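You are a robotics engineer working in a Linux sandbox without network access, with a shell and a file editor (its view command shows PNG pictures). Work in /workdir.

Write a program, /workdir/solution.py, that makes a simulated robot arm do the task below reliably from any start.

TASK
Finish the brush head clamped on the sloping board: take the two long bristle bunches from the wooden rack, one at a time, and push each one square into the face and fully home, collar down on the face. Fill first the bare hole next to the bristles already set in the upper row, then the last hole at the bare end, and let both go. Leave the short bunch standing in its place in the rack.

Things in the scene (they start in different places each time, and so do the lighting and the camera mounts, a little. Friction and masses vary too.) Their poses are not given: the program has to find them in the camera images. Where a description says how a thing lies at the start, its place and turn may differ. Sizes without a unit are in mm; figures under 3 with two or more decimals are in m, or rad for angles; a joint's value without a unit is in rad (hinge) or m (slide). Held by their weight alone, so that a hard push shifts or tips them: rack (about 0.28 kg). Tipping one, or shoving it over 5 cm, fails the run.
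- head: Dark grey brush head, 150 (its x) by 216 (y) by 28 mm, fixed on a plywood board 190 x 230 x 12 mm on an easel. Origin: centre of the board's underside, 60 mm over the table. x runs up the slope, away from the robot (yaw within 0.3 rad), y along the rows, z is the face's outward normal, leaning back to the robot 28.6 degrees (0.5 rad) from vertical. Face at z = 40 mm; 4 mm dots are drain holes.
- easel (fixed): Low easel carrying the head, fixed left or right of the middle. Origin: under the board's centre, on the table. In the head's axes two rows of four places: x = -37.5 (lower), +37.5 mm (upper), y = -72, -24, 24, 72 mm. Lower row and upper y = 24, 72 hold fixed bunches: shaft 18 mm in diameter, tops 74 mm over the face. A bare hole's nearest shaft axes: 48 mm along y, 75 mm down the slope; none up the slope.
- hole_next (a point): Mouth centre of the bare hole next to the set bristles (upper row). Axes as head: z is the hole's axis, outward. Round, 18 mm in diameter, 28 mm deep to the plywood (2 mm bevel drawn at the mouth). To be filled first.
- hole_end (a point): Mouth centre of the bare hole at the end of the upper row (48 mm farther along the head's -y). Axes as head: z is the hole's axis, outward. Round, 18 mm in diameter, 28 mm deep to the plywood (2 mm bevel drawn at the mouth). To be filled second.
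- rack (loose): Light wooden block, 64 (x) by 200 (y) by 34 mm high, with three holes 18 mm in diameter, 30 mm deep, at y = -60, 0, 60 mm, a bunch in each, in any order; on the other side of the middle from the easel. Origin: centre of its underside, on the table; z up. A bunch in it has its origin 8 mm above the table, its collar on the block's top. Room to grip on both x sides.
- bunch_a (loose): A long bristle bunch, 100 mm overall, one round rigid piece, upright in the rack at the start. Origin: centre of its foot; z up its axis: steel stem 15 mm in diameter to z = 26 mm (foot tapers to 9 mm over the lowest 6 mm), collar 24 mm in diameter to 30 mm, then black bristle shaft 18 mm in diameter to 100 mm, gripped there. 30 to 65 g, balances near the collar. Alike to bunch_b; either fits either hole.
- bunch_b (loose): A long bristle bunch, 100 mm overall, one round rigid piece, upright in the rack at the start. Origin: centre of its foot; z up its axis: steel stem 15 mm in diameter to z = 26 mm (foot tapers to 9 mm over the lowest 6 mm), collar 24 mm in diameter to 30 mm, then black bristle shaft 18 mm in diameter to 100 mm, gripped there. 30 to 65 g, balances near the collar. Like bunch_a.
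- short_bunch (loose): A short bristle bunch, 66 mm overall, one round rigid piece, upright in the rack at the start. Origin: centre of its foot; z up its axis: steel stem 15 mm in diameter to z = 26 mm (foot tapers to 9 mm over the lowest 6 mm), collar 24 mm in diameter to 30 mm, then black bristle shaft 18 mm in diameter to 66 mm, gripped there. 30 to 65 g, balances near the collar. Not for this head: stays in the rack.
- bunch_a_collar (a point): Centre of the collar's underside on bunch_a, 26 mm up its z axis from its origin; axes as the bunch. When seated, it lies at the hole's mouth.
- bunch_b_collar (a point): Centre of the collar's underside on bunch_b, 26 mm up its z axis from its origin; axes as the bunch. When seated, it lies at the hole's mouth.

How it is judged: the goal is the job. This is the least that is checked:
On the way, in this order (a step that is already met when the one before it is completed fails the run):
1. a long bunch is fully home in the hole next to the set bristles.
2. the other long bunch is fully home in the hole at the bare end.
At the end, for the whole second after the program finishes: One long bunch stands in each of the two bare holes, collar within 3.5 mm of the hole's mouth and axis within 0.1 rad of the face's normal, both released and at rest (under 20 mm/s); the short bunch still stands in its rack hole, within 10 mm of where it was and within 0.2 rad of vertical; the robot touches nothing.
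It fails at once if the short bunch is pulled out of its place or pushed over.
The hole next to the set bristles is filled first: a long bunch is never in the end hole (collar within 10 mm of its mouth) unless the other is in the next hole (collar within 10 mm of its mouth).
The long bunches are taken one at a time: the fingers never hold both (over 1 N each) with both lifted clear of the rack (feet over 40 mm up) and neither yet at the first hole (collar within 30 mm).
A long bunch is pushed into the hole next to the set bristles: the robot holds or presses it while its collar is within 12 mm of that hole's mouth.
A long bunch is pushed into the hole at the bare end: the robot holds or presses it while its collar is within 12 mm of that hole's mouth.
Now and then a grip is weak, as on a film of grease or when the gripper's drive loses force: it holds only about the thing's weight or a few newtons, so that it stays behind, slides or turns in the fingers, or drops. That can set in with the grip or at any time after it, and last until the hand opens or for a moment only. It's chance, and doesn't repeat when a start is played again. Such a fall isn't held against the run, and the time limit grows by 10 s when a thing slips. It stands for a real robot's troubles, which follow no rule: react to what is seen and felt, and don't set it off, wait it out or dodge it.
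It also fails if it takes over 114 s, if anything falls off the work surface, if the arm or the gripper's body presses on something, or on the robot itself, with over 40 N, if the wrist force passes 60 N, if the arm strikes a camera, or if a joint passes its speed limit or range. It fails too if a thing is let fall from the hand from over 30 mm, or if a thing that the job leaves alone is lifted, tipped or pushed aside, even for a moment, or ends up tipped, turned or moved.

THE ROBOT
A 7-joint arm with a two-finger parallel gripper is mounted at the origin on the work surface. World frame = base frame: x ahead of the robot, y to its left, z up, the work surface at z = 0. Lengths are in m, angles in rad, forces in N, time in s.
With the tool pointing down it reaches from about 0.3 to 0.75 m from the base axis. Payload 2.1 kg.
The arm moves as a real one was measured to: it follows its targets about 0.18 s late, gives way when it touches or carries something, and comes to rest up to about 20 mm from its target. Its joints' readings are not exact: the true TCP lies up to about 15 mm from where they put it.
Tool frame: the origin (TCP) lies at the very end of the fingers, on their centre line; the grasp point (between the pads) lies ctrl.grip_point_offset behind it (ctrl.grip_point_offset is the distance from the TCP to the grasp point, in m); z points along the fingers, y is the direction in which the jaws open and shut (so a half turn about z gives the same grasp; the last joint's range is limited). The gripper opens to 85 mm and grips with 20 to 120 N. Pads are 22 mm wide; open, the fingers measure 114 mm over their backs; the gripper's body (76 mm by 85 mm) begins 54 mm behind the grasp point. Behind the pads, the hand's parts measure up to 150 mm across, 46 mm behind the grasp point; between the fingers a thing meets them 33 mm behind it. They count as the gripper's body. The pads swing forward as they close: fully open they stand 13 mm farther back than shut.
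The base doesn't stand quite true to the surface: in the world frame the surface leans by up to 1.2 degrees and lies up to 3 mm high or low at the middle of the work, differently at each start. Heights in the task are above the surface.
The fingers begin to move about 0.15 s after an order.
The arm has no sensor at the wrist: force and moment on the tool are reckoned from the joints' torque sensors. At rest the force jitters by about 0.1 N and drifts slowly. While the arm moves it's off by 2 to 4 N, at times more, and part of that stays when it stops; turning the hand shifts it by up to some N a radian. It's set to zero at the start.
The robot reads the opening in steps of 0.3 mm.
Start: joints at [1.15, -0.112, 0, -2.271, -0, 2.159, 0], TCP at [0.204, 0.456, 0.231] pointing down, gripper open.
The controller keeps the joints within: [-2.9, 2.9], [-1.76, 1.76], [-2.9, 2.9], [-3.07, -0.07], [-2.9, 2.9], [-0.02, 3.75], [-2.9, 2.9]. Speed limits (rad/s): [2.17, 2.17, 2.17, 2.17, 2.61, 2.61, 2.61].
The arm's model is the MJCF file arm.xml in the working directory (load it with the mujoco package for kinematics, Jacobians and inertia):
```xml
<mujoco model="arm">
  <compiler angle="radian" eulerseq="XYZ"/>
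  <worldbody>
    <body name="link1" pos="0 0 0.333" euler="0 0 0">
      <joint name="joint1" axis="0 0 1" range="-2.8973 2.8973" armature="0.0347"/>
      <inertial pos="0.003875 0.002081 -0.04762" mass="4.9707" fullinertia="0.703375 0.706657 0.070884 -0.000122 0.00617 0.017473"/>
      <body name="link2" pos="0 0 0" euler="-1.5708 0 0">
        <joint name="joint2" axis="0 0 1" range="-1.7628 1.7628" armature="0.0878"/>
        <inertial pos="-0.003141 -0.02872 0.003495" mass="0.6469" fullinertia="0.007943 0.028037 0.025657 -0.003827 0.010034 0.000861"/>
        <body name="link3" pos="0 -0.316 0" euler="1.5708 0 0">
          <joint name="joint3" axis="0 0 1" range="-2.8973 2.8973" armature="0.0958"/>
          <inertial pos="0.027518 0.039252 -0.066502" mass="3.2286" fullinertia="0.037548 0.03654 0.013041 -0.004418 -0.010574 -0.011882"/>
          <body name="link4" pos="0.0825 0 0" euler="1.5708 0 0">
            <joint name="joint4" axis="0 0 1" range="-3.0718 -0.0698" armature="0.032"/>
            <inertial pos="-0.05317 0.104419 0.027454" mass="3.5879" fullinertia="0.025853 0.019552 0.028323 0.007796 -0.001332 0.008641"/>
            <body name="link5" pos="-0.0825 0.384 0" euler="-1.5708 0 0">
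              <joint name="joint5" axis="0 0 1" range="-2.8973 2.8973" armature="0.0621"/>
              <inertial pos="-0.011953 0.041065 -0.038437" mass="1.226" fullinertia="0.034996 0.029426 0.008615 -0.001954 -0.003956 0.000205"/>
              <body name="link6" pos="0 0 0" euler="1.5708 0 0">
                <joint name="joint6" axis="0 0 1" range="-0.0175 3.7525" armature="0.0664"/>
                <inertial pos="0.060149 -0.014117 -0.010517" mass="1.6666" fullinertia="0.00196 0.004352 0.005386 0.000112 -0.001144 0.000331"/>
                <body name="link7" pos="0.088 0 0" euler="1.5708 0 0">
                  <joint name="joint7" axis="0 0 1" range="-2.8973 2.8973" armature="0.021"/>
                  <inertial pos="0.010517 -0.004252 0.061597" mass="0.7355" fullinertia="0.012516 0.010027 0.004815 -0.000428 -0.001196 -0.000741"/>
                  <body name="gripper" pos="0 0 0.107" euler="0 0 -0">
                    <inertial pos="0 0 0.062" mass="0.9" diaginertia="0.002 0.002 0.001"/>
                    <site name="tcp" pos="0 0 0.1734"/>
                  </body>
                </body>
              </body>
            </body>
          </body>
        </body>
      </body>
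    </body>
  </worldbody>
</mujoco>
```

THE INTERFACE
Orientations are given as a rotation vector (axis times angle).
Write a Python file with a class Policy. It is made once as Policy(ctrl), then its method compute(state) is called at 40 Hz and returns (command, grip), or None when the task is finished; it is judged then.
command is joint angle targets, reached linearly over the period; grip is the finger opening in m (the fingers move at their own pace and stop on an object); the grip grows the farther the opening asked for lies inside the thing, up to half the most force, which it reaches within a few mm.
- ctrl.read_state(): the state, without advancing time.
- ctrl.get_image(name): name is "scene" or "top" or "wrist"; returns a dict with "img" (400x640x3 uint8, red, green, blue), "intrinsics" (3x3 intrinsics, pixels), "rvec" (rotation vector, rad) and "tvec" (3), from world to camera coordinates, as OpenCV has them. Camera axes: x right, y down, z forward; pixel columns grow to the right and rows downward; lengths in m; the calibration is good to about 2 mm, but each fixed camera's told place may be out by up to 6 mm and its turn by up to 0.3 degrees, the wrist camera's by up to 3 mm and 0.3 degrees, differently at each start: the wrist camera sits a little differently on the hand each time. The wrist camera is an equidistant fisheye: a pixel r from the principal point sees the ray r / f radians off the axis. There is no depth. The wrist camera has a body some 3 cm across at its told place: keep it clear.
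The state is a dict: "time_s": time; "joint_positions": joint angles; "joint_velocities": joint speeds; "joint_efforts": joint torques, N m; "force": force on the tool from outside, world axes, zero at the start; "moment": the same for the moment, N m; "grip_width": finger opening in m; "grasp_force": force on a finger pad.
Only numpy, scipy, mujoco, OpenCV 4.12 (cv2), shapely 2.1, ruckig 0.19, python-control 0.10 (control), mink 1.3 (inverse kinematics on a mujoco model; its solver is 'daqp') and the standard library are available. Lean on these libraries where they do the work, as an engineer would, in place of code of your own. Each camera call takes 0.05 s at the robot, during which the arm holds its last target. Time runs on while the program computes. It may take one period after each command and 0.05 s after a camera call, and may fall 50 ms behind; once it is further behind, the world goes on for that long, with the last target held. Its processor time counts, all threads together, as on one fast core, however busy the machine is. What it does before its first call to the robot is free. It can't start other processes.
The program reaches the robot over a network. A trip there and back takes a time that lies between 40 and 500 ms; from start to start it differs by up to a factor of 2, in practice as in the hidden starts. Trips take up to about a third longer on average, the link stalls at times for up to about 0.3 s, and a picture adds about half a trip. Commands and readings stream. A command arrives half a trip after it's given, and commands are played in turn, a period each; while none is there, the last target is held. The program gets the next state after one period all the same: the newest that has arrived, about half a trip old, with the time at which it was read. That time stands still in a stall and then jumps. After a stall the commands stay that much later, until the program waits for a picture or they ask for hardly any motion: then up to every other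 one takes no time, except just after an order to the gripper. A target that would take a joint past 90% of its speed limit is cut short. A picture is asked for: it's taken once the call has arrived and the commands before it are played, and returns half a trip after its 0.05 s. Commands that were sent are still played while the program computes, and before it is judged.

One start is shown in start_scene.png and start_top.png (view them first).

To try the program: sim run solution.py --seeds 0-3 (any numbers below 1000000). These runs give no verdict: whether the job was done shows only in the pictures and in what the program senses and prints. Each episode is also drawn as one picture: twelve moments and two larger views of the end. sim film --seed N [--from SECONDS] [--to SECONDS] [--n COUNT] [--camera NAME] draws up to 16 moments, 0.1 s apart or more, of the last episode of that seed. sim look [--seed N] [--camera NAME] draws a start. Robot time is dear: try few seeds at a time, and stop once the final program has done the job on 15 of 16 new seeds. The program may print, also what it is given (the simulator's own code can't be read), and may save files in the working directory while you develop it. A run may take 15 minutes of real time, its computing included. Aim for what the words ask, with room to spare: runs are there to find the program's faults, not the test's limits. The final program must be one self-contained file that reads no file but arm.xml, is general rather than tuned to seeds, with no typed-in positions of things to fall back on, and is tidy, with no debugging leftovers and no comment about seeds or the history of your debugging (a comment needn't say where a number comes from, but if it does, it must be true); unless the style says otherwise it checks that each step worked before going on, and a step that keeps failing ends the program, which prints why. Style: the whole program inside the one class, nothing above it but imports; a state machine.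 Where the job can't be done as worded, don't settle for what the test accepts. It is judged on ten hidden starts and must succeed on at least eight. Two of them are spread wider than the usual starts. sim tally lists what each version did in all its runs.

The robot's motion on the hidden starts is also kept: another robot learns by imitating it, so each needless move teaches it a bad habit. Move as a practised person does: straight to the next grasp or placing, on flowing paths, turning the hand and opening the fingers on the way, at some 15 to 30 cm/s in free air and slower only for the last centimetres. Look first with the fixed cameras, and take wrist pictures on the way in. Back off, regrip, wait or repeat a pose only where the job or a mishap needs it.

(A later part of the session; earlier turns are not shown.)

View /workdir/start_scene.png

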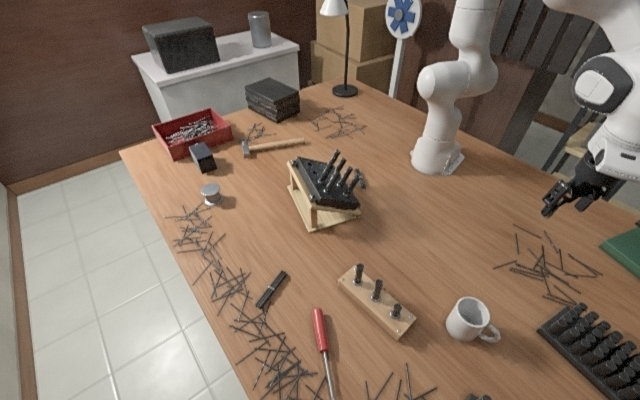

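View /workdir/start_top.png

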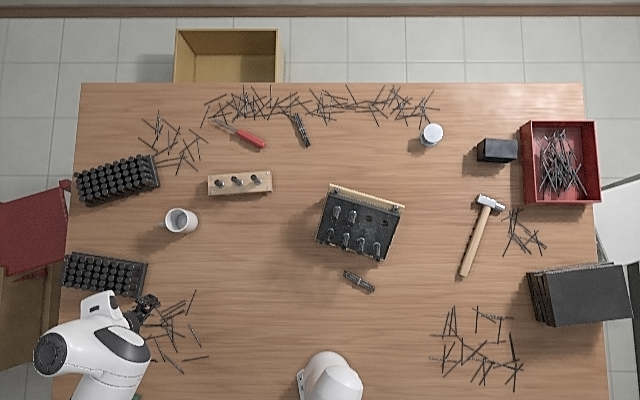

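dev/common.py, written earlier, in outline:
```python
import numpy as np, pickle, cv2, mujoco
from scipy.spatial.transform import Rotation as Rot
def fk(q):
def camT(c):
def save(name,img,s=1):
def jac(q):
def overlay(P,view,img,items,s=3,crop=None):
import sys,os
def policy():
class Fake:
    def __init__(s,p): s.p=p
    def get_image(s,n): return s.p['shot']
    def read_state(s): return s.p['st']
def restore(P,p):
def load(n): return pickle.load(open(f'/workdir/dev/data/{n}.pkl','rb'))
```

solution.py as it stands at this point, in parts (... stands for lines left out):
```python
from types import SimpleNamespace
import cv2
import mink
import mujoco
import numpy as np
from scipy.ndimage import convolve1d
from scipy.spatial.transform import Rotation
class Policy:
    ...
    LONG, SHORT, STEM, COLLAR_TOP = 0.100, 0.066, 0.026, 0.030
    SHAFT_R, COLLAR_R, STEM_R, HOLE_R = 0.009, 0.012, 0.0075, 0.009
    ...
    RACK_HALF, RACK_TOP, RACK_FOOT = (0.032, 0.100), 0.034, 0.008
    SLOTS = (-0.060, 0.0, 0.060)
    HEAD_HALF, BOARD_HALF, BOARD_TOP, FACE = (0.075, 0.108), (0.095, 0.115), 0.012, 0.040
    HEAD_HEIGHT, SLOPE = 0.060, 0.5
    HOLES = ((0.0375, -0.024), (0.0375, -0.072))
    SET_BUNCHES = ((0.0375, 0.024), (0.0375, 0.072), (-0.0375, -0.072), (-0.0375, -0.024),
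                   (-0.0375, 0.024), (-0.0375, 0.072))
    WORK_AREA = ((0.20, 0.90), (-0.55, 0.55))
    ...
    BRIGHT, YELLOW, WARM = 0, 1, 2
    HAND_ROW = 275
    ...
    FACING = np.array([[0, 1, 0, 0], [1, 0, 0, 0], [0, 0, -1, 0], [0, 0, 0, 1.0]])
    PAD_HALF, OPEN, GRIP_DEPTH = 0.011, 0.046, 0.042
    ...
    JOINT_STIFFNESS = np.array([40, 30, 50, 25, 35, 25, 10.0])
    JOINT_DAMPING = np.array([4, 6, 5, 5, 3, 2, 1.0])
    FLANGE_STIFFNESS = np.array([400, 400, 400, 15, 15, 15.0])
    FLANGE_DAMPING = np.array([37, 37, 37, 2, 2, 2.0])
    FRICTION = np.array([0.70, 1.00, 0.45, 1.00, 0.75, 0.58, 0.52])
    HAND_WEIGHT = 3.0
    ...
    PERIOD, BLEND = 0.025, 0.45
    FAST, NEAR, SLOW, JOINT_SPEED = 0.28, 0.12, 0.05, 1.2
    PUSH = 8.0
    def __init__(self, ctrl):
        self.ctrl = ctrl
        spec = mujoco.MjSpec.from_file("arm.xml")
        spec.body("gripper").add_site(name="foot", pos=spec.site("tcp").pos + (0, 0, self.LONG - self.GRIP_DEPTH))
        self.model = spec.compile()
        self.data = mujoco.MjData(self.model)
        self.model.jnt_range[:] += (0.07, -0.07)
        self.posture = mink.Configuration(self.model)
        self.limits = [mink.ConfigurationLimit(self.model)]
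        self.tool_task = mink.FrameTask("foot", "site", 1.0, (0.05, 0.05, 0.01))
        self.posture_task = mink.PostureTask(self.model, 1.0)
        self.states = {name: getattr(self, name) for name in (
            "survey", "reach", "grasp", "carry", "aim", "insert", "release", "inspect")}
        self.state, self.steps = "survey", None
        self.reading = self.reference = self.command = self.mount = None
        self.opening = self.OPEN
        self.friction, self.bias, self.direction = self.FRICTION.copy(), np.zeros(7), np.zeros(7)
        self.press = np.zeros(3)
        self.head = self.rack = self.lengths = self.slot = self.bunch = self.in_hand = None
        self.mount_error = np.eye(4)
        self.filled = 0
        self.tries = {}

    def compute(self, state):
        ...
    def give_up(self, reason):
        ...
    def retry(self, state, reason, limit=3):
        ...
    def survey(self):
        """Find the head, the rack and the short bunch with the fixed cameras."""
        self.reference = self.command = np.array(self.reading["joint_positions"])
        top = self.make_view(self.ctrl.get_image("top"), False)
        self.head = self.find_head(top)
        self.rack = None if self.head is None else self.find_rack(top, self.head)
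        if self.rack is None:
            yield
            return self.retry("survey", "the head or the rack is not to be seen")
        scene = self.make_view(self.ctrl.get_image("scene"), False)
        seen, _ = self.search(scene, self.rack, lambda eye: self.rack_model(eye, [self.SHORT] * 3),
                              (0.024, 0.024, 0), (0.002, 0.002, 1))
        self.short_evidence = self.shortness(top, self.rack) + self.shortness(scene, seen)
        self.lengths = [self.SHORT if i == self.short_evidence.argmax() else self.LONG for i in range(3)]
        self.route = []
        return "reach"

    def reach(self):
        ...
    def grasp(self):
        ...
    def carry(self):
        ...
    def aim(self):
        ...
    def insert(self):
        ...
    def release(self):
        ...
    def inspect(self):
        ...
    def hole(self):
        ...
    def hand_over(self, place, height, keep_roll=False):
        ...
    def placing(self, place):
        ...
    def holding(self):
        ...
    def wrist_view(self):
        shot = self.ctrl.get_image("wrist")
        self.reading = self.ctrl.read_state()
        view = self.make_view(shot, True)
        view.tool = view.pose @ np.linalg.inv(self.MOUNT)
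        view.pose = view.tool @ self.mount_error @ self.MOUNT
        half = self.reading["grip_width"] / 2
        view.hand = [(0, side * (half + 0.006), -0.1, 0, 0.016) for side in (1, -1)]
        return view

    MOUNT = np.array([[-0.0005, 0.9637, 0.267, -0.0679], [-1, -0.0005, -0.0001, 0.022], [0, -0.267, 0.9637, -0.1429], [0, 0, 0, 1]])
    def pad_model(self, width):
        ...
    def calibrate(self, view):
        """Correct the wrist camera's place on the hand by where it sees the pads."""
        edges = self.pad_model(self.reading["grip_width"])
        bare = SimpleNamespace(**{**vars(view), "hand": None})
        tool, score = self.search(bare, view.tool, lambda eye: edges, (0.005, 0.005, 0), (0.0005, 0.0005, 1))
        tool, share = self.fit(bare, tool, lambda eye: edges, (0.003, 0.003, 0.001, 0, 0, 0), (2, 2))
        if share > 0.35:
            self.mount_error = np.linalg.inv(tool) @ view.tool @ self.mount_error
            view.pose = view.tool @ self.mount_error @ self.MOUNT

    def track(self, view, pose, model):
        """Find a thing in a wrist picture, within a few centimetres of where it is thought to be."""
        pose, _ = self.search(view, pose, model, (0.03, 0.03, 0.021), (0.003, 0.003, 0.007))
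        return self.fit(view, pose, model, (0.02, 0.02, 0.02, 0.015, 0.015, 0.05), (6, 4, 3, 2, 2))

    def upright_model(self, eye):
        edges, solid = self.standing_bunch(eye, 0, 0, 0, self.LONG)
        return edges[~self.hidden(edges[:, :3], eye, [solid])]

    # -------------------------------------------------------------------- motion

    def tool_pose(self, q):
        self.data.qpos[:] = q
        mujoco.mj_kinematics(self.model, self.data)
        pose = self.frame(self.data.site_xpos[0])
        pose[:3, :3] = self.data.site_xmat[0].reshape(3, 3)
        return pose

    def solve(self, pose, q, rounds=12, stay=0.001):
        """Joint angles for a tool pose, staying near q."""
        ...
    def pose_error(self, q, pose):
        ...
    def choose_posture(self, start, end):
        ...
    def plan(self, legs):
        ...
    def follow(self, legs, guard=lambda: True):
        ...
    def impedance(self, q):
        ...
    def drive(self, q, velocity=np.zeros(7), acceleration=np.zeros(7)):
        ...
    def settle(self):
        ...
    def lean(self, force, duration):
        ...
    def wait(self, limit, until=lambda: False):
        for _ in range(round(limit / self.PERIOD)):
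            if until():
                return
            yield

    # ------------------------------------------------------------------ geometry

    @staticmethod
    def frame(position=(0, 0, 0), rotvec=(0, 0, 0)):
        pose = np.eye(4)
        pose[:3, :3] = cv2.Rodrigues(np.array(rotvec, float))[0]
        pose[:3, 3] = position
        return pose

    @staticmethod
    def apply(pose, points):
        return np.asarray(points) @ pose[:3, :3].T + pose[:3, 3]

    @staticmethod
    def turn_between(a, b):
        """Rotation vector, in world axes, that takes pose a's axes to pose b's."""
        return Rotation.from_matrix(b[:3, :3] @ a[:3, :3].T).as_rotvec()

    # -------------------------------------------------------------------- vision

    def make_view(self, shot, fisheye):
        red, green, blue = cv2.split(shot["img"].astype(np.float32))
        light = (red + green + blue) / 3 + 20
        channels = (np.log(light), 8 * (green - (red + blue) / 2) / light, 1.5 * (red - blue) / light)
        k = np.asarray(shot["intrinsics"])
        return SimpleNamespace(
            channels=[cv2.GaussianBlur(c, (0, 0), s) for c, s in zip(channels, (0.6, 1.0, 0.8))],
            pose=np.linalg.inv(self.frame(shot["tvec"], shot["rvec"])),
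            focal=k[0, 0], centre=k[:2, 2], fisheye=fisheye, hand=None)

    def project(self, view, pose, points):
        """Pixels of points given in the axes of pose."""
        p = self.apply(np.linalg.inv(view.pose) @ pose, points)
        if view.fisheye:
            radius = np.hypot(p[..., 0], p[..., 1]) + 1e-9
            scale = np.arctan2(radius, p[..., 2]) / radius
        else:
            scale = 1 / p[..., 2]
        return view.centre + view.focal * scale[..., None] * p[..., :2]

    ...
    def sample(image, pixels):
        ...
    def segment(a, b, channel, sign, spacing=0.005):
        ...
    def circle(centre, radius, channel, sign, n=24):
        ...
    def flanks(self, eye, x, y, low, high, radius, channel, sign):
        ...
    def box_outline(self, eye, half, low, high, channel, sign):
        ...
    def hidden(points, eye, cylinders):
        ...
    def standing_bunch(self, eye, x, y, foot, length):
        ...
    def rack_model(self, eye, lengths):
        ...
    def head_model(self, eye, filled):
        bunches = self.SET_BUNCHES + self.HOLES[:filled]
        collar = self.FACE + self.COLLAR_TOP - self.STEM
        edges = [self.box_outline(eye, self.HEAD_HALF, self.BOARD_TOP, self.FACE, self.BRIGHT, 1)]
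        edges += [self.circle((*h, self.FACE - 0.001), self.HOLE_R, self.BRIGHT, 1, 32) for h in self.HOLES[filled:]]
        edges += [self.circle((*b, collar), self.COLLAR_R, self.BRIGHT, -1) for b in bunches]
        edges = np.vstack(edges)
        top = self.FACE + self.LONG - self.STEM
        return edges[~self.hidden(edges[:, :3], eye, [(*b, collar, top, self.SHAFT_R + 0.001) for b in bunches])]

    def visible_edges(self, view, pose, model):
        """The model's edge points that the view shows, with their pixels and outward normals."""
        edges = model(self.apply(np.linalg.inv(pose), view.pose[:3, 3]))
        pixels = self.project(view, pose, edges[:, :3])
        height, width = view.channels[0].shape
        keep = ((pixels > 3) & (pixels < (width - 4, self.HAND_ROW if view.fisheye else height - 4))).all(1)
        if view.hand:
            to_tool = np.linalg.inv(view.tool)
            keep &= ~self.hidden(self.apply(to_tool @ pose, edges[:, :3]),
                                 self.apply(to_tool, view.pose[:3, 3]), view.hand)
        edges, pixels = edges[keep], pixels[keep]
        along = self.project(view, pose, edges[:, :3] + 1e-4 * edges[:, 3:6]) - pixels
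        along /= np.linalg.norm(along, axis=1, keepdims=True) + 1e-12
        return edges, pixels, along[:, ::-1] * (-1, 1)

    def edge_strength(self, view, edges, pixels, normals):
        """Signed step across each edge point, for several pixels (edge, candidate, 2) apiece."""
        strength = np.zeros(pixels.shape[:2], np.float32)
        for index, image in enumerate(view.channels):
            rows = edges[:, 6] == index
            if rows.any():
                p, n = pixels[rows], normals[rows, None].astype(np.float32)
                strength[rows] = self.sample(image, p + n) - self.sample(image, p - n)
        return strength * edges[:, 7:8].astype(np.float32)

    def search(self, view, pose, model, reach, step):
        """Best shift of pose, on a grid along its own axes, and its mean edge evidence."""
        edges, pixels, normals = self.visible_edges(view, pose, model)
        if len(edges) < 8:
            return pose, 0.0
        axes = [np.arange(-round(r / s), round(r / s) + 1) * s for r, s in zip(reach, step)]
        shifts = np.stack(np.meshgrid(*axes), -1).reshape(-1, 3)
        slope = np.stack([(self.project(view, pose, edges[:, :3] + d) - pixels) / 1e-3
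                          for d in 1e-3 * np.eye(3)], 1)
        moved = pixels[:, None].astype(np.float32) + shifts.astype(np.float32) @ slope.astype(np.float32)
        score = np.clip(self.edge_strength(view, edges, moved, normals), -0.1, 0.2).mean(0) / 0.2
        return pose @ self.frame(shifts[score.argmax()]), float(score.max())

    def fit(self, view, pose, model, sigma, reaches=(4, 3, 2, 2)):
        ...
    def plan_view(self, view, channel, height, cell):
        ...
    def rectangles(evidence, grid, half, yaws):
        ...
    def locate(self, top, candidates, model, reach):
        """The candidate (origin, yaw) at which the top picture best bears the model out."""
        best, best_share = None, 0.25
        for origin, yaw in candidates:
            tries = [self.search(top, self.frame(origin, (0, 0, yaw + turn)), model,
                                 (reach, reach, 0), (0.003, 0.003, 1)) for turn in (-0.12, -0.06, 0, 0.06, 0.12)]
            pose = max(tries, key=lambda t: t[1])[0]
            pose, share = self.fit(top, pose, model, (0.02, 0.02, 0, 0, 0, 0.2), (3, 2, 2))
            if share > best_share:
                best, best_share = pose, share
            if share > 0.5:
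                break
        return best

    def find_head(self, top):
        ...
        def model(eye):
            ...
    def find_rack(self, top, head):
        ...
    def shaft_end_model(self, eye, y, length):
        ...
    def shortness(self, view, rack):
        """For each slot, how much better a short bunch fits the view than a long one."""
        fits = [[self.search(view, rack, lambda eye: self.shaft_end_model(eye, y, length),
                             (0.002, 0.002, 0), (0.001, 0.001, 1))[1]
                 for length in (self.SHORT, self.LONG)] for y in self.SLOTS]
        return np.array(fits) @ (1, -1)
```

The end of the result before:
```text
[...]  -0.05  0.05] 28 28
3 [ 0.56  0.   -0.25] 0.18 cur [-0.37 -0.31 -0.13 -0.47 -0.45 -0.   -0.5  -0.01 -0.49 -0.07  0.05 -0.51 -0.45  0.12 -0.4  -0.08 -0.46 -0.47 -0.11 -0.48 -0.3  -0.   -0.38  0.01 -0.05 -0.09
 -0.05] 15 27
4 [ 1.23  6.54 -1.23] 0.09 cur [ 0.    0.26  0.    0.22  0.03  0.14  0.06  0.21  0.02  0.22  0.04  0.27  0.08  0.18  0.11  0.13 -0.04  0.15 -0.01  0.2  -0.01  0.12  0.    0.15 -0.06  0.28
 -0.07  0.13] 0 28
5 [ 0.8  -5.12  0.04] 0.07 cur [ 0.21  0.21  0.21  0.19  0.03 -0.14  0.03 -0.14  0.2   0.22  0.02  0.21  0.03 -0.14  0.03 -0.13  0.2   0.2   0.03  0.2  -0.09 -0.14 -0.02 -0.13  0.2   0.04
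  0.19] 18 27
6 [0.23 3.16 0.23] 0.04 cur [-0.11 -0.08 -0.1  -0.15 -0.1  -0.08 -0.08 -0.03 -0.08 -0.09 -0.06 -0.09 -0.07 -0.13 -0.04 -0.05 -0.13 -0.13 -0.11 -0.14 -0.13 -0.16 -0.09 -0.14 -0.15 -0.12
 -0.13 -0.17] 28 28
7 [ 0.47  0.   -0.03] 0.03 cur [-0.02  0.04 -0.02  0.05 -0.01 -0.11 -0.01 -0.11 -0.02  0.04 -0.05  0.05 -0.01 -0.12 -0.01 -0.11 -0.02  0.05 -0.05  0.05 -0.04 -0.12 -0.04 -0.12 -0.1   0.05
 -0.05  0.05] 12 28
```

```bash
cd /workdir; python - <<'E'
s=open('solution.py').read()
def rep(a,b):
    global s
    assert a in s,a
    s=s.replace(a,b)
rep('''        edges = [self.box_outline(eye, self.HEAD_HALF, self.BOARD_TOP, self.FACE, self.BRIGHT, 1)]
        edges += [self.circle((*h, self.FACE - 0.001), self.HOLE_R, self.BRIGHT, 1, 32) for h in self.HOLES[filled:]]
''','''        # A bead runs round the face: its outer and inner edge, and the colour change on top of it.
        half = np.array(self.HEAD_HALF)
        edges = [self.box_outline(eye, half + 0.0006, self.BOARD_TOP, self.FACE, self.BRIGHT, 1),
                 self.box_outline(eye, half - 0.0045, self.FACE, self.FACE, self.BRIGHT, -1),
                 self.box_outline(eye, half - 0.001, self.BOARD_TOP, self.FACE, self.WARM, 1)]
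        edges += [self.circle((*h, self.FACE - 0.001), self.HOLE_R - 0.0005, self.BRIGHT, 1, 32)
                  for h in self.HOLES[filled:]]
''')
rep("self.COLLAR_R, self.BRIGHT, -1) for b in bunches]","self.COLLAR_R, self.BRIGHT, -1, 32) for b in bunches]")
rep('''        return strength * edges[:, 7:8].astype(np.float32)''','''        sign = edges[:, 7:8].astype(np.float32)
        return np.where(sign == 0, np.abs(strength), sign * strength)''')
open('solution.py','w').write(s)
E
cd dev; cat > a.py <<'E'
from common import *
P=policy(); np.set_printoptions(precision=1)
outs=[]
def held(eye):
    c=P.circle((0,0,.030),.012,0,0,48)
    return c[~P.hidden(c[:,:3],eye,[(0,0,.03,.1,.0095)])]
for n in range(7):
    d=load(f's{n}_0'); h0=None
    print('seed',n,'mount',d['pics'][-1]['vars']['mount_error'][:3,3]*1e3)
    for i,p in enumerate(d['pics']):
        if p['state'] in('aim','insert','inspect'):
            restore(P,p); v=P.wrist_view(); f=P.filled; txt=''
            if p['state']!='inspect':
                v.hand=[(0,s*(.009+.004),-.1,0,.008) for s in(1,-1)]
                B=v.tool@P.in_hand
                b,sc=P.search(v,B,held,(.008,.008,.04),(.0005,.0005,.004))
                b2,sh=P.fit(v,B,held,(.003,.003,0,0,0,0),(3,2,2))
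                txt=f' held {(np.linalg.inv(v.tool)@b)[:3,3]*1e3-P.in_hand[:3,3]*1e3} {sc:.2f} {(np.linalg.inv(v.tool)@b2)[:3,3]*1e3-P.in_hand[:3,3]*1e3} {sh:.2f}'
                outs.append(overlay(P,v,p['shot']['img'],[(b2,held,(0,255,0))],2,(185,325,295,425)))
                v=P.wrist_view(); v.hand.append((*P.in_hand[:2,3],-.04,P.in_hand[2,3],.014))
            m=lambda e:P.head_model(e,f)
            h,sh=P.track(v,P.head,m)
            if h0 is None: h0=h
            e=np.linalg.inv(h0)@h; hole=np.r_[P.HOLES[min(f,1)],.04]
            B=np.linalg.inv(h@P.frame(hole))@v.tool@P.in_hand
            print(' ',p['state'],round(sh,2),(P.apply(e,hole)-hole)*1e3,rv(e)*1e3,'collar',P.apply(B,(0,0,.026))*1e3,txt)
save('m',np.vstack([np.hstack(outs[i::4]) for i in range(4)]))
E
python a.py
```

View /workdir/dev/m.png

```text
seed 0 mount [-1.7  2.8  0.6]
  aim 0.89 [ 0. -0.  0.] [-0. -0. -0.] collar [ 3.3  4.2 76.4]  held [  7.4  -6.1 -36. ] 0.84 [-0.2 -0.8  0. ] 0.50
  insert 0.88 [-1.1  0.7 -0.8] [ 5.3 -0.8  0.4] collar [ 1.9 -0.3  2.8]  held [-1.   1.5 -0. ] 1.00 [-1.5  1.7 -0. ] 0.90
  aim 0.86 [-2.3 -2.1 -0.7] [-0.1  3.7  1. ] collar [ 1.1  1.9 74.6]  held [  1.5   3.5 -20. ] 0.85 [-0.4  1.4 -0. ] 0.79
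  insert 0.81 [-2.8 -1.1 -0.6] [-2.   4.3  2.6] collar [ 1.2 -1.4  2.2]  held [1. 1. 4.] 1.00 [-0.3  1.4 -0. ] 0.79
  inspect 0.83 [-2.5 -2.1 -0.5] [-1.1  1.7  1. ] collar [ 2.  -1.7 72.4] 
seed 1 mount [ 0.1 -1.4  0.2]
  aim 0.85 [ 0.  0. -0.] [ 0.  0. -0.] collar [ 0.  -8.9 69. ]  held [ 1. -0.  4.] 0.78 [-0.1  0.2  0. ] 0.89
  insert 0.53 [  0.2  -1.  -14.6] [-5.1  7.4  0.1] collar [-1.1  0.9 13.8]  held [-1.   0.5 -4. ] 1.00 [ 0.6  0.1 -0. ] 0.93
  aim 0.61 [-0.7 -0.5 -0.6] [-0.6  1.1  0.2] collar [ 1.2  0.8 71.7]  held [ 2.5 -1.   8. ] 0.83 [ 0.1  0.1 -0. ] 0.89
  insert 0.64 [-5.4  1.1 -7.2] [11.3 17.6  1.3] collar [ 4.5 -1.1  9.5]  held [ 1.  -0.5  4. ] 1.00 [ 0.1  0.1 -0. ] 1.00
  inspect 0.56 [-2.6  0.2 -5. ] [ 7.   8.4 -0.8] collar [ 2.5 -0.1 77.6] 
seed 2 mount [-0.7  0.9  0.5]
  aim 0.91 [ 0. -0. -0.] [ 0. -0. -0.] collar [ 3.   2.4 77.9]  held [  7.5  -5.6 -40. ] 0.83 [ 0.1  0.3 -0. ] 0.50
  insert 0.9 [-1.3  0.2 -0.5] [1.1 1.5 0.6] collar [1.8 0.2 3.2]  held [-1.  1. -0.] 0.99 [-1.3  0.9 -0. ] 1.00
  aim 0.88 [-1.5 -1.4 -0.6] [-1.   0.1 -0.5] collar [ 0.5 -0.5 72.7]  held [-0.5  0.5  4. ] 0.81 [-0.9  0.8  0. ] 0.68
  insert 0.54 [-4.  -0.8 -5.9] [-3.8 22.8  1.5] collar [ 3.1 -1.2  7.8]  held [ 1.5 -0.5  8. ] 1.00 [-1.2  0.6  0. ] 1.00
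  inspect 0.84 [-1.6 -1.5 -0.6] [-1.5 -0.9 -0.7] collar [ 2.8 -0.6 74.6] 
seed 3 mount [1.3 0.8 0.6]
  aim 0.78 [-0.  0. -0.] [ 0.  0. -0.] collar [ 2.7 -9.9 71.7]  held [-0.5  1.   0. ] 0.93 [-0.4  1.   0. ] 0.79
  insert 0.71 [-2.  -0.7  1.5] [ 13.2 -11.7  -0.4] collar [ 0.5 -0.5 -1.3]  held [ 2.5 -0.5  4. ] 1.00 [ 1.7  0.2 -0. ] 1.00
  aim 0.74 [ 0.2 -0.8  1.5] [-13.2 -10.2   6.3] collar [ 1.6 -1.  70.5]  held [ 3.5 -0.4  8. ] 0.94 [ 1.3  0.9 -0. ] 0.93
  insert 0.81 [-1.8 -0.7  0.4] [ 3.9 -8.5  5.8] collar [ 1.1 -0.8  4.5]  held [ 2.  -0.5  4. ] 1.00 [ 1.2  0.3 -0. ] 0.93
  inspect 0.58 [-2.7  1.  -7.1] [13.8 12.1  7.5] collar [ 0.9  0.1 83.8] 
seed 4 mount [ 2.8  0.1 -0.6]
  aim 0.89 [0. 0. 0.] [ 0. -0.  0.] collar [ 0.9  2.4 69.7]  held [ 1.  -0.5  8. ] 0.74 [-1.3  0.6 -0. ] 0.71
  insert 0.94 [-0.9  0.5 -0.4] [-1.3  3.1  1.5] collar [ 1.4 -1.5  3.2]  held [-0.  0.  4.] 1.00 [-1.4  0.2 -0. ] 0.86
  aim 0.86 [-1.5 -1.2 -0.8] [0.8 3.7 0.6] collar [ 0.  -1.2 72.6]  held [-1.5  0.   0. ] 0.86 [-1.4  0.1  0. ] 0.89
  insert 0.37 [-1.  29.8 -5.2] [ 4.7 -1.3  4.2] collar [ -0.3 -32.    6.3]  held [-2.5  0.5 -4. ] 0.99 [-1.5  0.1  0. ] 0.93
  inspect 0.82 [-1.5 -1.2 -0.7] [-0.5  4.7  1. ] collar [ 0.9 -1.7 71.8] 
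seed 5 mount [4.4 1.8 0.9]
  aim 0.79 [ 0.  0. -0.] [-0.  0.  0.] collar [ 1.3 -5.2 65.5]  held [ 2.  -0.1  8. ] 0.88 [-0.3  0.4  0. ] 0.70
  insert 0.75 [-1.3 -0.1  0.1] [10.6 -4.2  1.2] collar [1.  0.5 2.9]  held [ 1. -0.  4.] 1.00 [-0.2  0.5  0. ] 0.89
  aim 0.77 [-0.1  1.2 -2.1] [31.7  2.   3.1] collar [ 0.4  1.8 73.8]  held [ 3.5 -1.  12. ] 0.82 [ 0.3  0.5 -0. ] 0.70
  insert 0.56 [-2.3  1.4 10.7] [7.8 6.9 4.9] collar [ 1.4 -1.8 -7.3]  held [ 2.5 -0.5  8. ] 1.00 [ 0.6  0.7 -0. ] 0.96
  inspect 0.77 [-2.4  1.5 -6.4] [37.8  6.2 -0.2] collar [ 1.7  1.1 81.4] 
seed 6 mount [ 0.1  1.  -0.1]
  aim 0.83 [-0.  0.  0.] [ 0. -0. -0.] collar [ 6.6  5.7 70.4]  held [-1.5  0.  -0. ] 0.90 [-1.4  0.1 -0. ] 0.83
  insert 0.79 [-0.5  1.2 -0.2] [-0.4  2.5 -0. ] collar [ 1.1 -1.1  2.3]  held [-2.5  1.  -4. ] 0.96 [-1.4  0.2 -0. ] 0.83
  aim 0.78 [-1.7 -0.5 -0.7] [ 0.   4.5 -0.8] collar [-0.3  0.8 73.3]  held [-2.   0.5  0. ] 0.87 [-2.2  0.3  0. ] 0.93
  insert 0.71 [-1.8  0.9 -0.8] [0.5 5.4 1.3] collar [ 0.6 -2.1  3.8]  held [-0.5  0.   4. ] 1.00 [-2.4  0.4  0. ] 1.00
  inspect 0.76 [-1.6 -0.6 -1.1] [ 2.5  9.4 -0.2] collar [ 2.2 -0.4 75.8]
```

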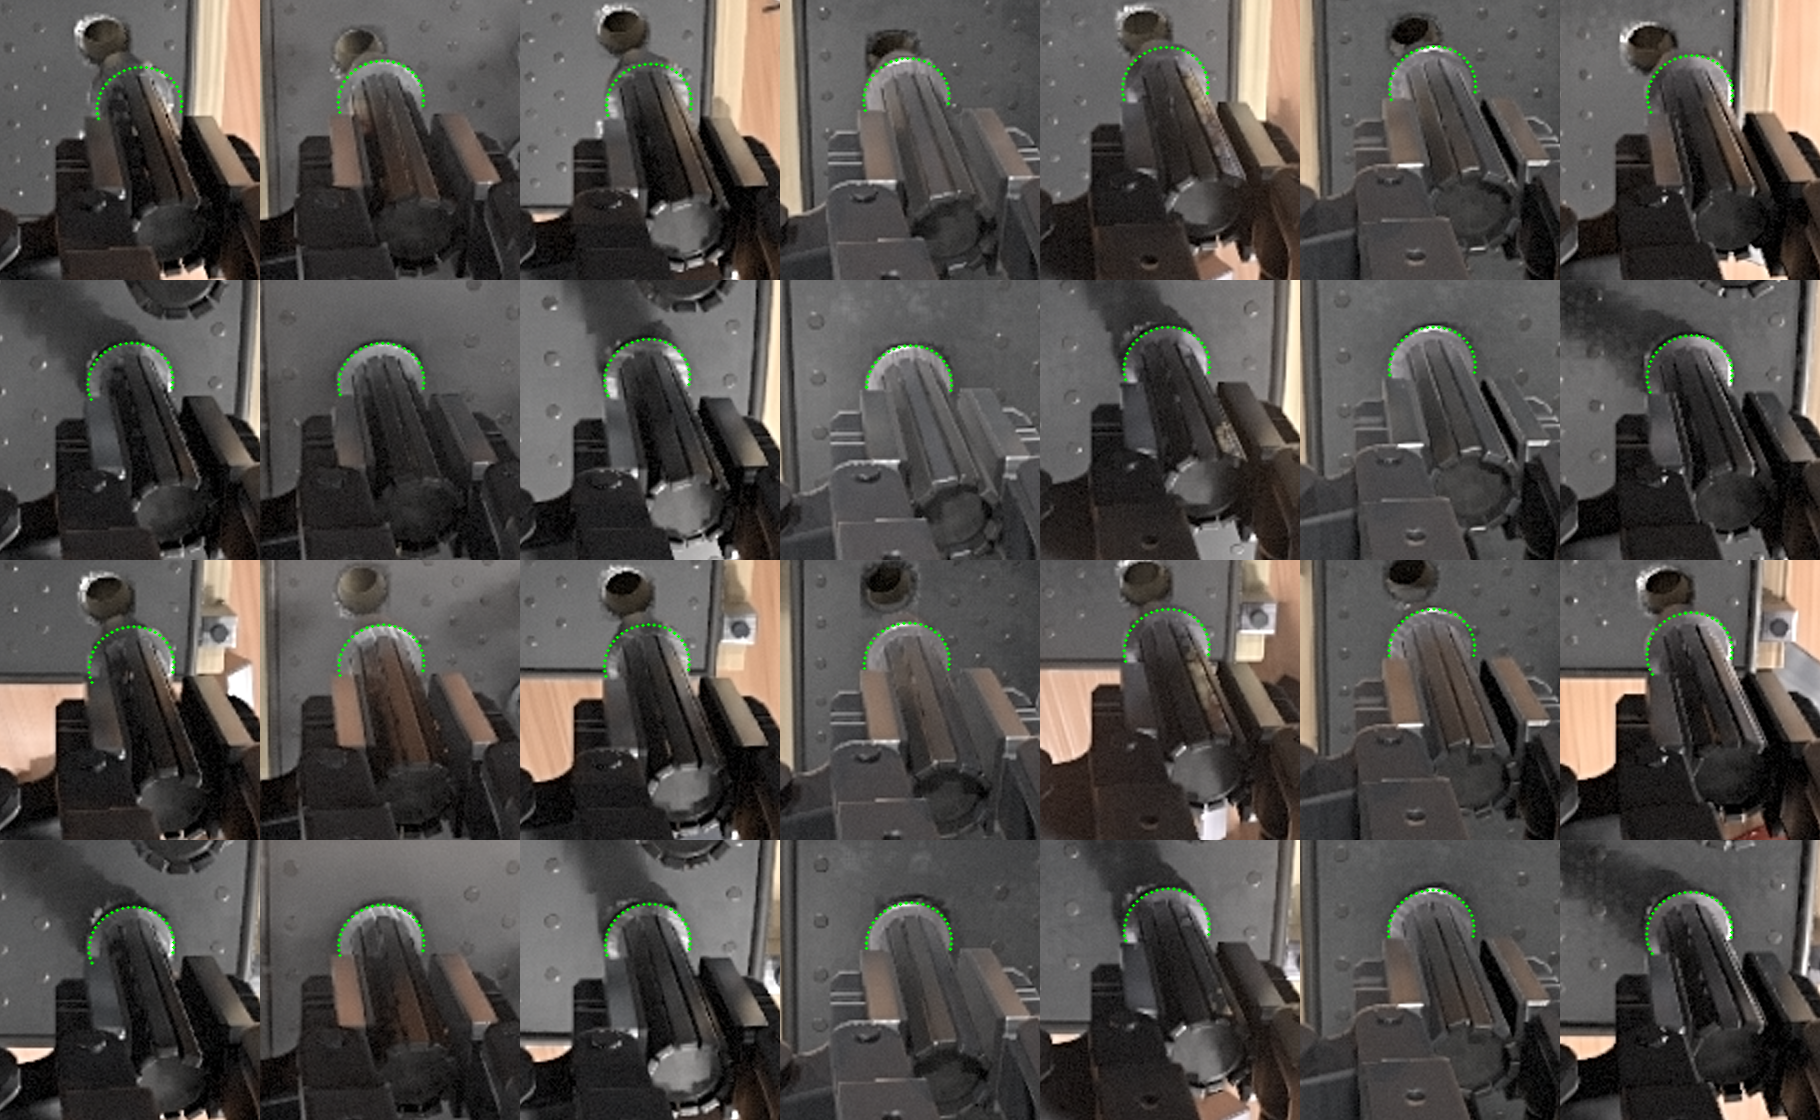

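```bash
cd /workdir; python - <<'E'
s=open('solution.py').read()
def rep(a,b):
    global s
    assert a in s,a
    s=s.replace(a,b)
def between(a,b,new):
    global s
    i=s.index(a); j=s.index(b,i); s=s[:i]+new+s[j:]
between('    def project(','    @staticmethod\n    def sample','''    @staticmethod
    def pixels_of(view, p):
        """Pixels of points given in camera axes."""
        if view.fisheye:
            radius = np.sqrt(p[..., 0] ** 2 + p[..., 1] ** 2) + 1e-9
            scale = view.focal * np.arctan2(radius, p[..., 2]) / radius
        else:
            scale = view.focal / p[..., 2]
        return np.stack([view.centre[i] + scale * p[..., i] for i in (0, 1)], -1)

    def project(self, view, pose, points):
        """Pixels of points given in the axes of pose."""
        return self.pixels_of(view, self.apply(np.linalg.inv(view.pose) @ pose, points))

''')
rep("focal=k[0, 0], centre=k[:2, 2],","focal=float(k[0, 0]), centre=k[:2, 2].tolist(),")
rep("fisheye=fisheye, hand=None)","fisheye=fisheye, hand=None, rows=400)")
rep("(width - 4, self.HAND_ROW if view.fisheye else height - 4)","(width - 4, view.rows - 4)")
rep("height, width = view.channels[0].shape","width = view.channels[0].shape[1]")
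rep("        half = self.reading[\"grip_width\"] / 2\n","        half = self.reading[\"grip_width\"] / 2\n        view.rows = self.HAND_ROW\n")
between('    def search(','    def fit(','''    @staticmethod
    def shifts(reach, step):
        """A grid of pure shifts, as transforms."""
        axes = [np.arange(-round(r / s), round(r / s) + 1) * s for r, s in np.broadcast(reach, step)]
        grid = np.stack(np.meshgrid(*axes), -1).reshape(-1, 3)
        moves = np.tile(np.eye(4), (len(grid), 1, 1))
        moves[:, :3, 3] = grid
        return moves

    def evidence(self, view, pose, model, moves, span=1.0):
        """Mean edge evidence, up to 1, for pose after each of moves (in its own axes)."""
        edges, _, normals = self.visible_edges(view, pose, model)
        if len(edges) < 8:
            return np.zeros(len(moves))
        rows = (np.linalg.inv(view.pose) @ pose @ moves)[:, :3].transpose(1, 2, 0).astype(np.float32)
        points = np.c_[edges[:, :3], np.ones(len(edges))].astype(np.float32) @ rows
        pixels = self.pixels_of(view, np.moveaxis(points, 0, -1))
        return np.clip(self.edge_strength(view, edges, pixels, span * normals), -0.1, 0.2).mean(0) / 0.2

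    def search(self, view, pose, model, moves, span=1.0):
        score = self.evidence(view, pose, model, moves, span)
        return pose @ moves[score.argmax()], float(score.max())

''')
rep("(reach, reach, 0), (0.003, 0.003, 1))","self.shifts((reach, reach, 0), 0.003))")
rep("(0.002, 0.002, 0), (0.001, 0.001, 1))","self.shifts((0.002, 0.002, 0), 0.001))")
rep("(0.024, 0.024, 0), (0.002, 0.002, 1))","self.shifts((0.024, 0.024, 0), 0.002))")
rep("(0.005, 0.005, 0), (0.0005, 0.0005, 1))","self.shifts((0.005, 0.005, 0), 0.0005))")
rep('{**vars(view), "hand": None}','{**vars(view), "hand": None, "rows": 400}')
between('    def track(','    def upright_model','''    def track(self, view, pose, model):
        """Find a thing in a wrist picture, within a few centimetres of where it is thought to be."""
        moves = self.shifts((0.032, 0.032, 0.02), (0.004, 0.004, 0.01))
        score = self.evidence(view, pose, lambda eye: model(eye)[::2], moves, 3.0)
        fits = []
        for _ in range(3):
            best = moves[score.argmax()]
            score[np.linalg.norm(moves[:, :2, 3] - best[:2, 3], axis=1) < 0.009] = -1
            nearby = np.vstack([self.shifts((0.003, 0.003, 0.008), (0.0015, 0.0015, 0.004)) @ self.frame(rotvec=(0, 0, turn))
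                                for turn in (-0.04, -0.02, 0, 0.02, 0.04)])
            fits.append(self.search(view, pose @ best, lambda eye: model(eye)[::2], nearby, 1.5))
        pose = max(fits, key=lambda f: f[1])[0]
        return self.fit(view, pose, model, (0.01, 0.01, 0.01, 0.008, 0.008, 0.03), (4, 3, 2, 2))

''')
open('solution.py','w').write(s)
E
cd dev; cat > mc.py <<'E'
from common import *
import time
P=policy(); np.set_printoptions(precision=1); rng=np.random.default_rng(0)
for name in sys.argv[1:]:
    d=load(name)
    for i,p in enumerate(d['pics']):
        if p['name']!='wrist' or p['state'] not in('aim','reach'): continue
        restore(P,p); P.mount_error=d['pics'][-1]['vars']['mount_error']; v=P.wrist_view()
        if p['state']=='aim':
            v.hand.append((*P.in_hand[:2,3],-.04,P.in_hand[2,3],.014)); m=lambda e:P.head_model(e,P.filled); x0=P.head; pt=np.r_[P.HOLES[P.filled],.04]
        else: m=lambda e:P.rack_model(e,P.lengths); x0=P.rack; pt=np.array([0,P.SLOTS[P.slot],.09])
        x,sh=P.track(v,x0,m); E=[]; t=time.process_time()
        for k in range(10):
            y,s2=P.track(v,x@P.frame(rng.uniform(-1,1,3)*(.025,.025,.02),rng.uniform(-1,1,3)*(.02,.02,.05)),m)
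            e=np.linalg.inv(x)@y; E.append(np.r_[P.apply(e,pt)-pt,rv(e)]*1e3)
        E=np.abs(E); e0=np.linalg.inv(x0)@x
        print(name,p['state'],P.filled,round(sh,2),'prior err',e0[:3,3]*1e3,rv(e0)*1e3,'max',E.max(0),'bad',(np.hypot(E[:,0],E[:,1])>2).sum(),round((time.process_time()-t)/10,3))
E
OMP_NUM_THREADS=1 python mc.py s{0..6}_0
```

```text
s0_0 reach 0 0.75 prior err [ 1.2 -1.3 14.7] [ 0.1  2.2 22.7] max [ 1.1  1.1  0.4 17.  18.1  1.8] bad 0 0.043
s0_0 aim 0 0.88 prior err [-4.7 -5.  -5.8] [ 3.8 -2.8 21.9] max [ 0.2  0.1  1.   8.2 11.9  0.9] bad 0 0.064
s0_0 reach 1 0.66 prior err [0.6 0.9 0.8] [ 0.1 -1.  -1.8] max [ 1.2  1.2  0.7 20.2 19.9  3.5] bad 0 0.033
s0_0 aim 1 0.86 prior err [-2.6 -2.3 -2.3] [-2.   4.3  2.1] max [ 0.3  0.1  0.8  4.9 12.3  0.7] bad 0 0.062
s1_0 reach 0 0.74 prior err [ 16.  -10.    8.3] [-1.4 -0.8 18. ] max [ 0.7  0.7  1.2 11.5 11.9  1.2] bad 0 0.042
s1_0 aim 0 0.85 prior err [ 0.4  7.1 -0.1] [-0.3 -5.8 17.4] max [ 0.1  0.1  1.6 12.7 18.9  2. ] bad 0 0.036
s1_0 reach 1 0.63 prior err [-0.8 -1.5  2. ] [ 6.2 -0.2 -2.6] max [ 1.1  1.   1.2 18.3 20.4  4.9] bad 0 0.02
s1_0 aim 1 0.63 prior err [-1.2  0.1 -2.3] [ 1.  -2.5 -0.1] max [ 3.7  3.4  9.  16.  21.5 13.1] bad 4 0.028
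s2_0 reach 0 0.66 prior err [ 0.8 -4.3 13.6] [ 6.5  0.4 11.3] max [ 1.   1.3  1.  20.6 17.5  2.8] bad 0 0.03
s2_0 aim 0 0.91 prior err [-2.4 -2.5 -7.6] [  8.9 -12.1  23. ] max [ 0.2  0.2  0.6 10.1 12.1  1.7] bad 0 0.041
s2_0 reach 1 0.71 prior err [0.9 1.  0.3] [-0.1 -3.5 -1.1] max [ 1.   0.9  1.1 16.2 15.6  2.9] bad 0 0.026
s2_0 aim 1 0.88 prior err [-1.5 -1.6 -2.7] [-1.9 -2.8 -0.3] max [0.2 0.1 0.7 7.1 8.5 0.3] bad 0 0.042
s3_0 reach 0 0.66 prior err [8.  0.8 5.8] [ 1.  -3.  18.8] max [ 1.3  1.6  1.2 16.5 22.1  1. ] bad 0 0.03
s3_0 aim 0 0.76 prior err [-2.9 10.  -2.8] [ 2.1 -2.4 22.6] max [ 0.1  0.1  1.4 16.3 16.6  0.8] bad 0 0.037
s3_0 reach 1 0.6 prior err [-1.7 -2.   0.6] [ 1.6 -3.3 -8.9] max [ 1.5  2.7  1.8 19.6 24.4  7.9] bad 1 0.02
s3_0 aim 1 0.74 prior err [-0.5 -0.6 -2. ] [-4.2 -4.9  5.7] max [ 0.1  0.2  1.3 18.2 14.5  4.3] bad 0 0.03
s4_0 reach 0 0.73 prior err [12.7 -2.  10. ] [ 0.9 -1.5 22.2] max [ 1.4  1.3  0.3 18.5 22.4  2.6] bad 0 0.027
s4_0 aim 0 0.9 prior err [-1.8 -4.9  1.3] [-6.6 -1.9 30.9] max [0.2 0.1 0.8 6.8 9.7 0.6] bad 0 0.042
s4_0 reach 1 0.6 prior err [ 1.5  0.8 -1.8] [-1.5 -0.3 -0.9] max [ 1.2  1.8  0.7 17.5 20.4  2.9] bad 0 0.021
s4_0 aim 1 0.86 prior err [-1.8 -1.5 -2. ] [-5.2  2.8  0.4] max [ 0.2  0.1  1.1  9.6 11.1  0.5] bad 0 0.042
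s5_0 reach 0 0.65 prior err [12.5  1.4  4.6] [ 2.2  0.2 19.7] max [ 0.8  1.1  0.4 15.2 13.4  1.2] bad 0 0.03
s5_0 aim 0 0.79 prior err [-1.9  5.8  4.2] [ 4.2 -0.2 12. ] max [ 0.1  0.1  1.7 20.8 18.1  1.3] bad 0 0.035
s5_0 reach 1 0.68 prior err [-1.5 -4.7 -0.6] [ 2.6 -3.2  0.3] max [ 0.9  3.3  0.6 22.4 16.9  5.1] bad 2 0.022
s5_0 aim 1 0.65 prior err [-0.8  0.5 -2.5] [ 1.6 -1.3  2.7] max [ 3.1  2.2 15.4 27.2 18.   4.3] bad 1 0.03
s6_0 reach 0 0.64 prior err [10.4 -1.7 14.8] [2.1 5.1 9.1] max [ 1.1  0.9  1.  14.2 18.2  2.6] bad 0 0.03
s6_0 aim 0 0.83 prior err [-9.5 -7.5  0.4] [-7.9  5.1 19.2] max [ 0.2  0.2  1.1 11.6 11.1  1.5] bad 0 0.042
s6_0 reach 1 0.73 prior err [1.  0.7 1.3] [-1.8  2.  -0.2] max [ 1.1  1.1  0.8 15.6 17.6  2.1] bad 0 0.026
s6_0 aim 1 0.79 prior err [-1.9 -0.8 -2.2] [-5.3  4.8  0.9] max [ 0.3  0.2  0.9  6.9 13.5  1. ] bad 0 0.049
```

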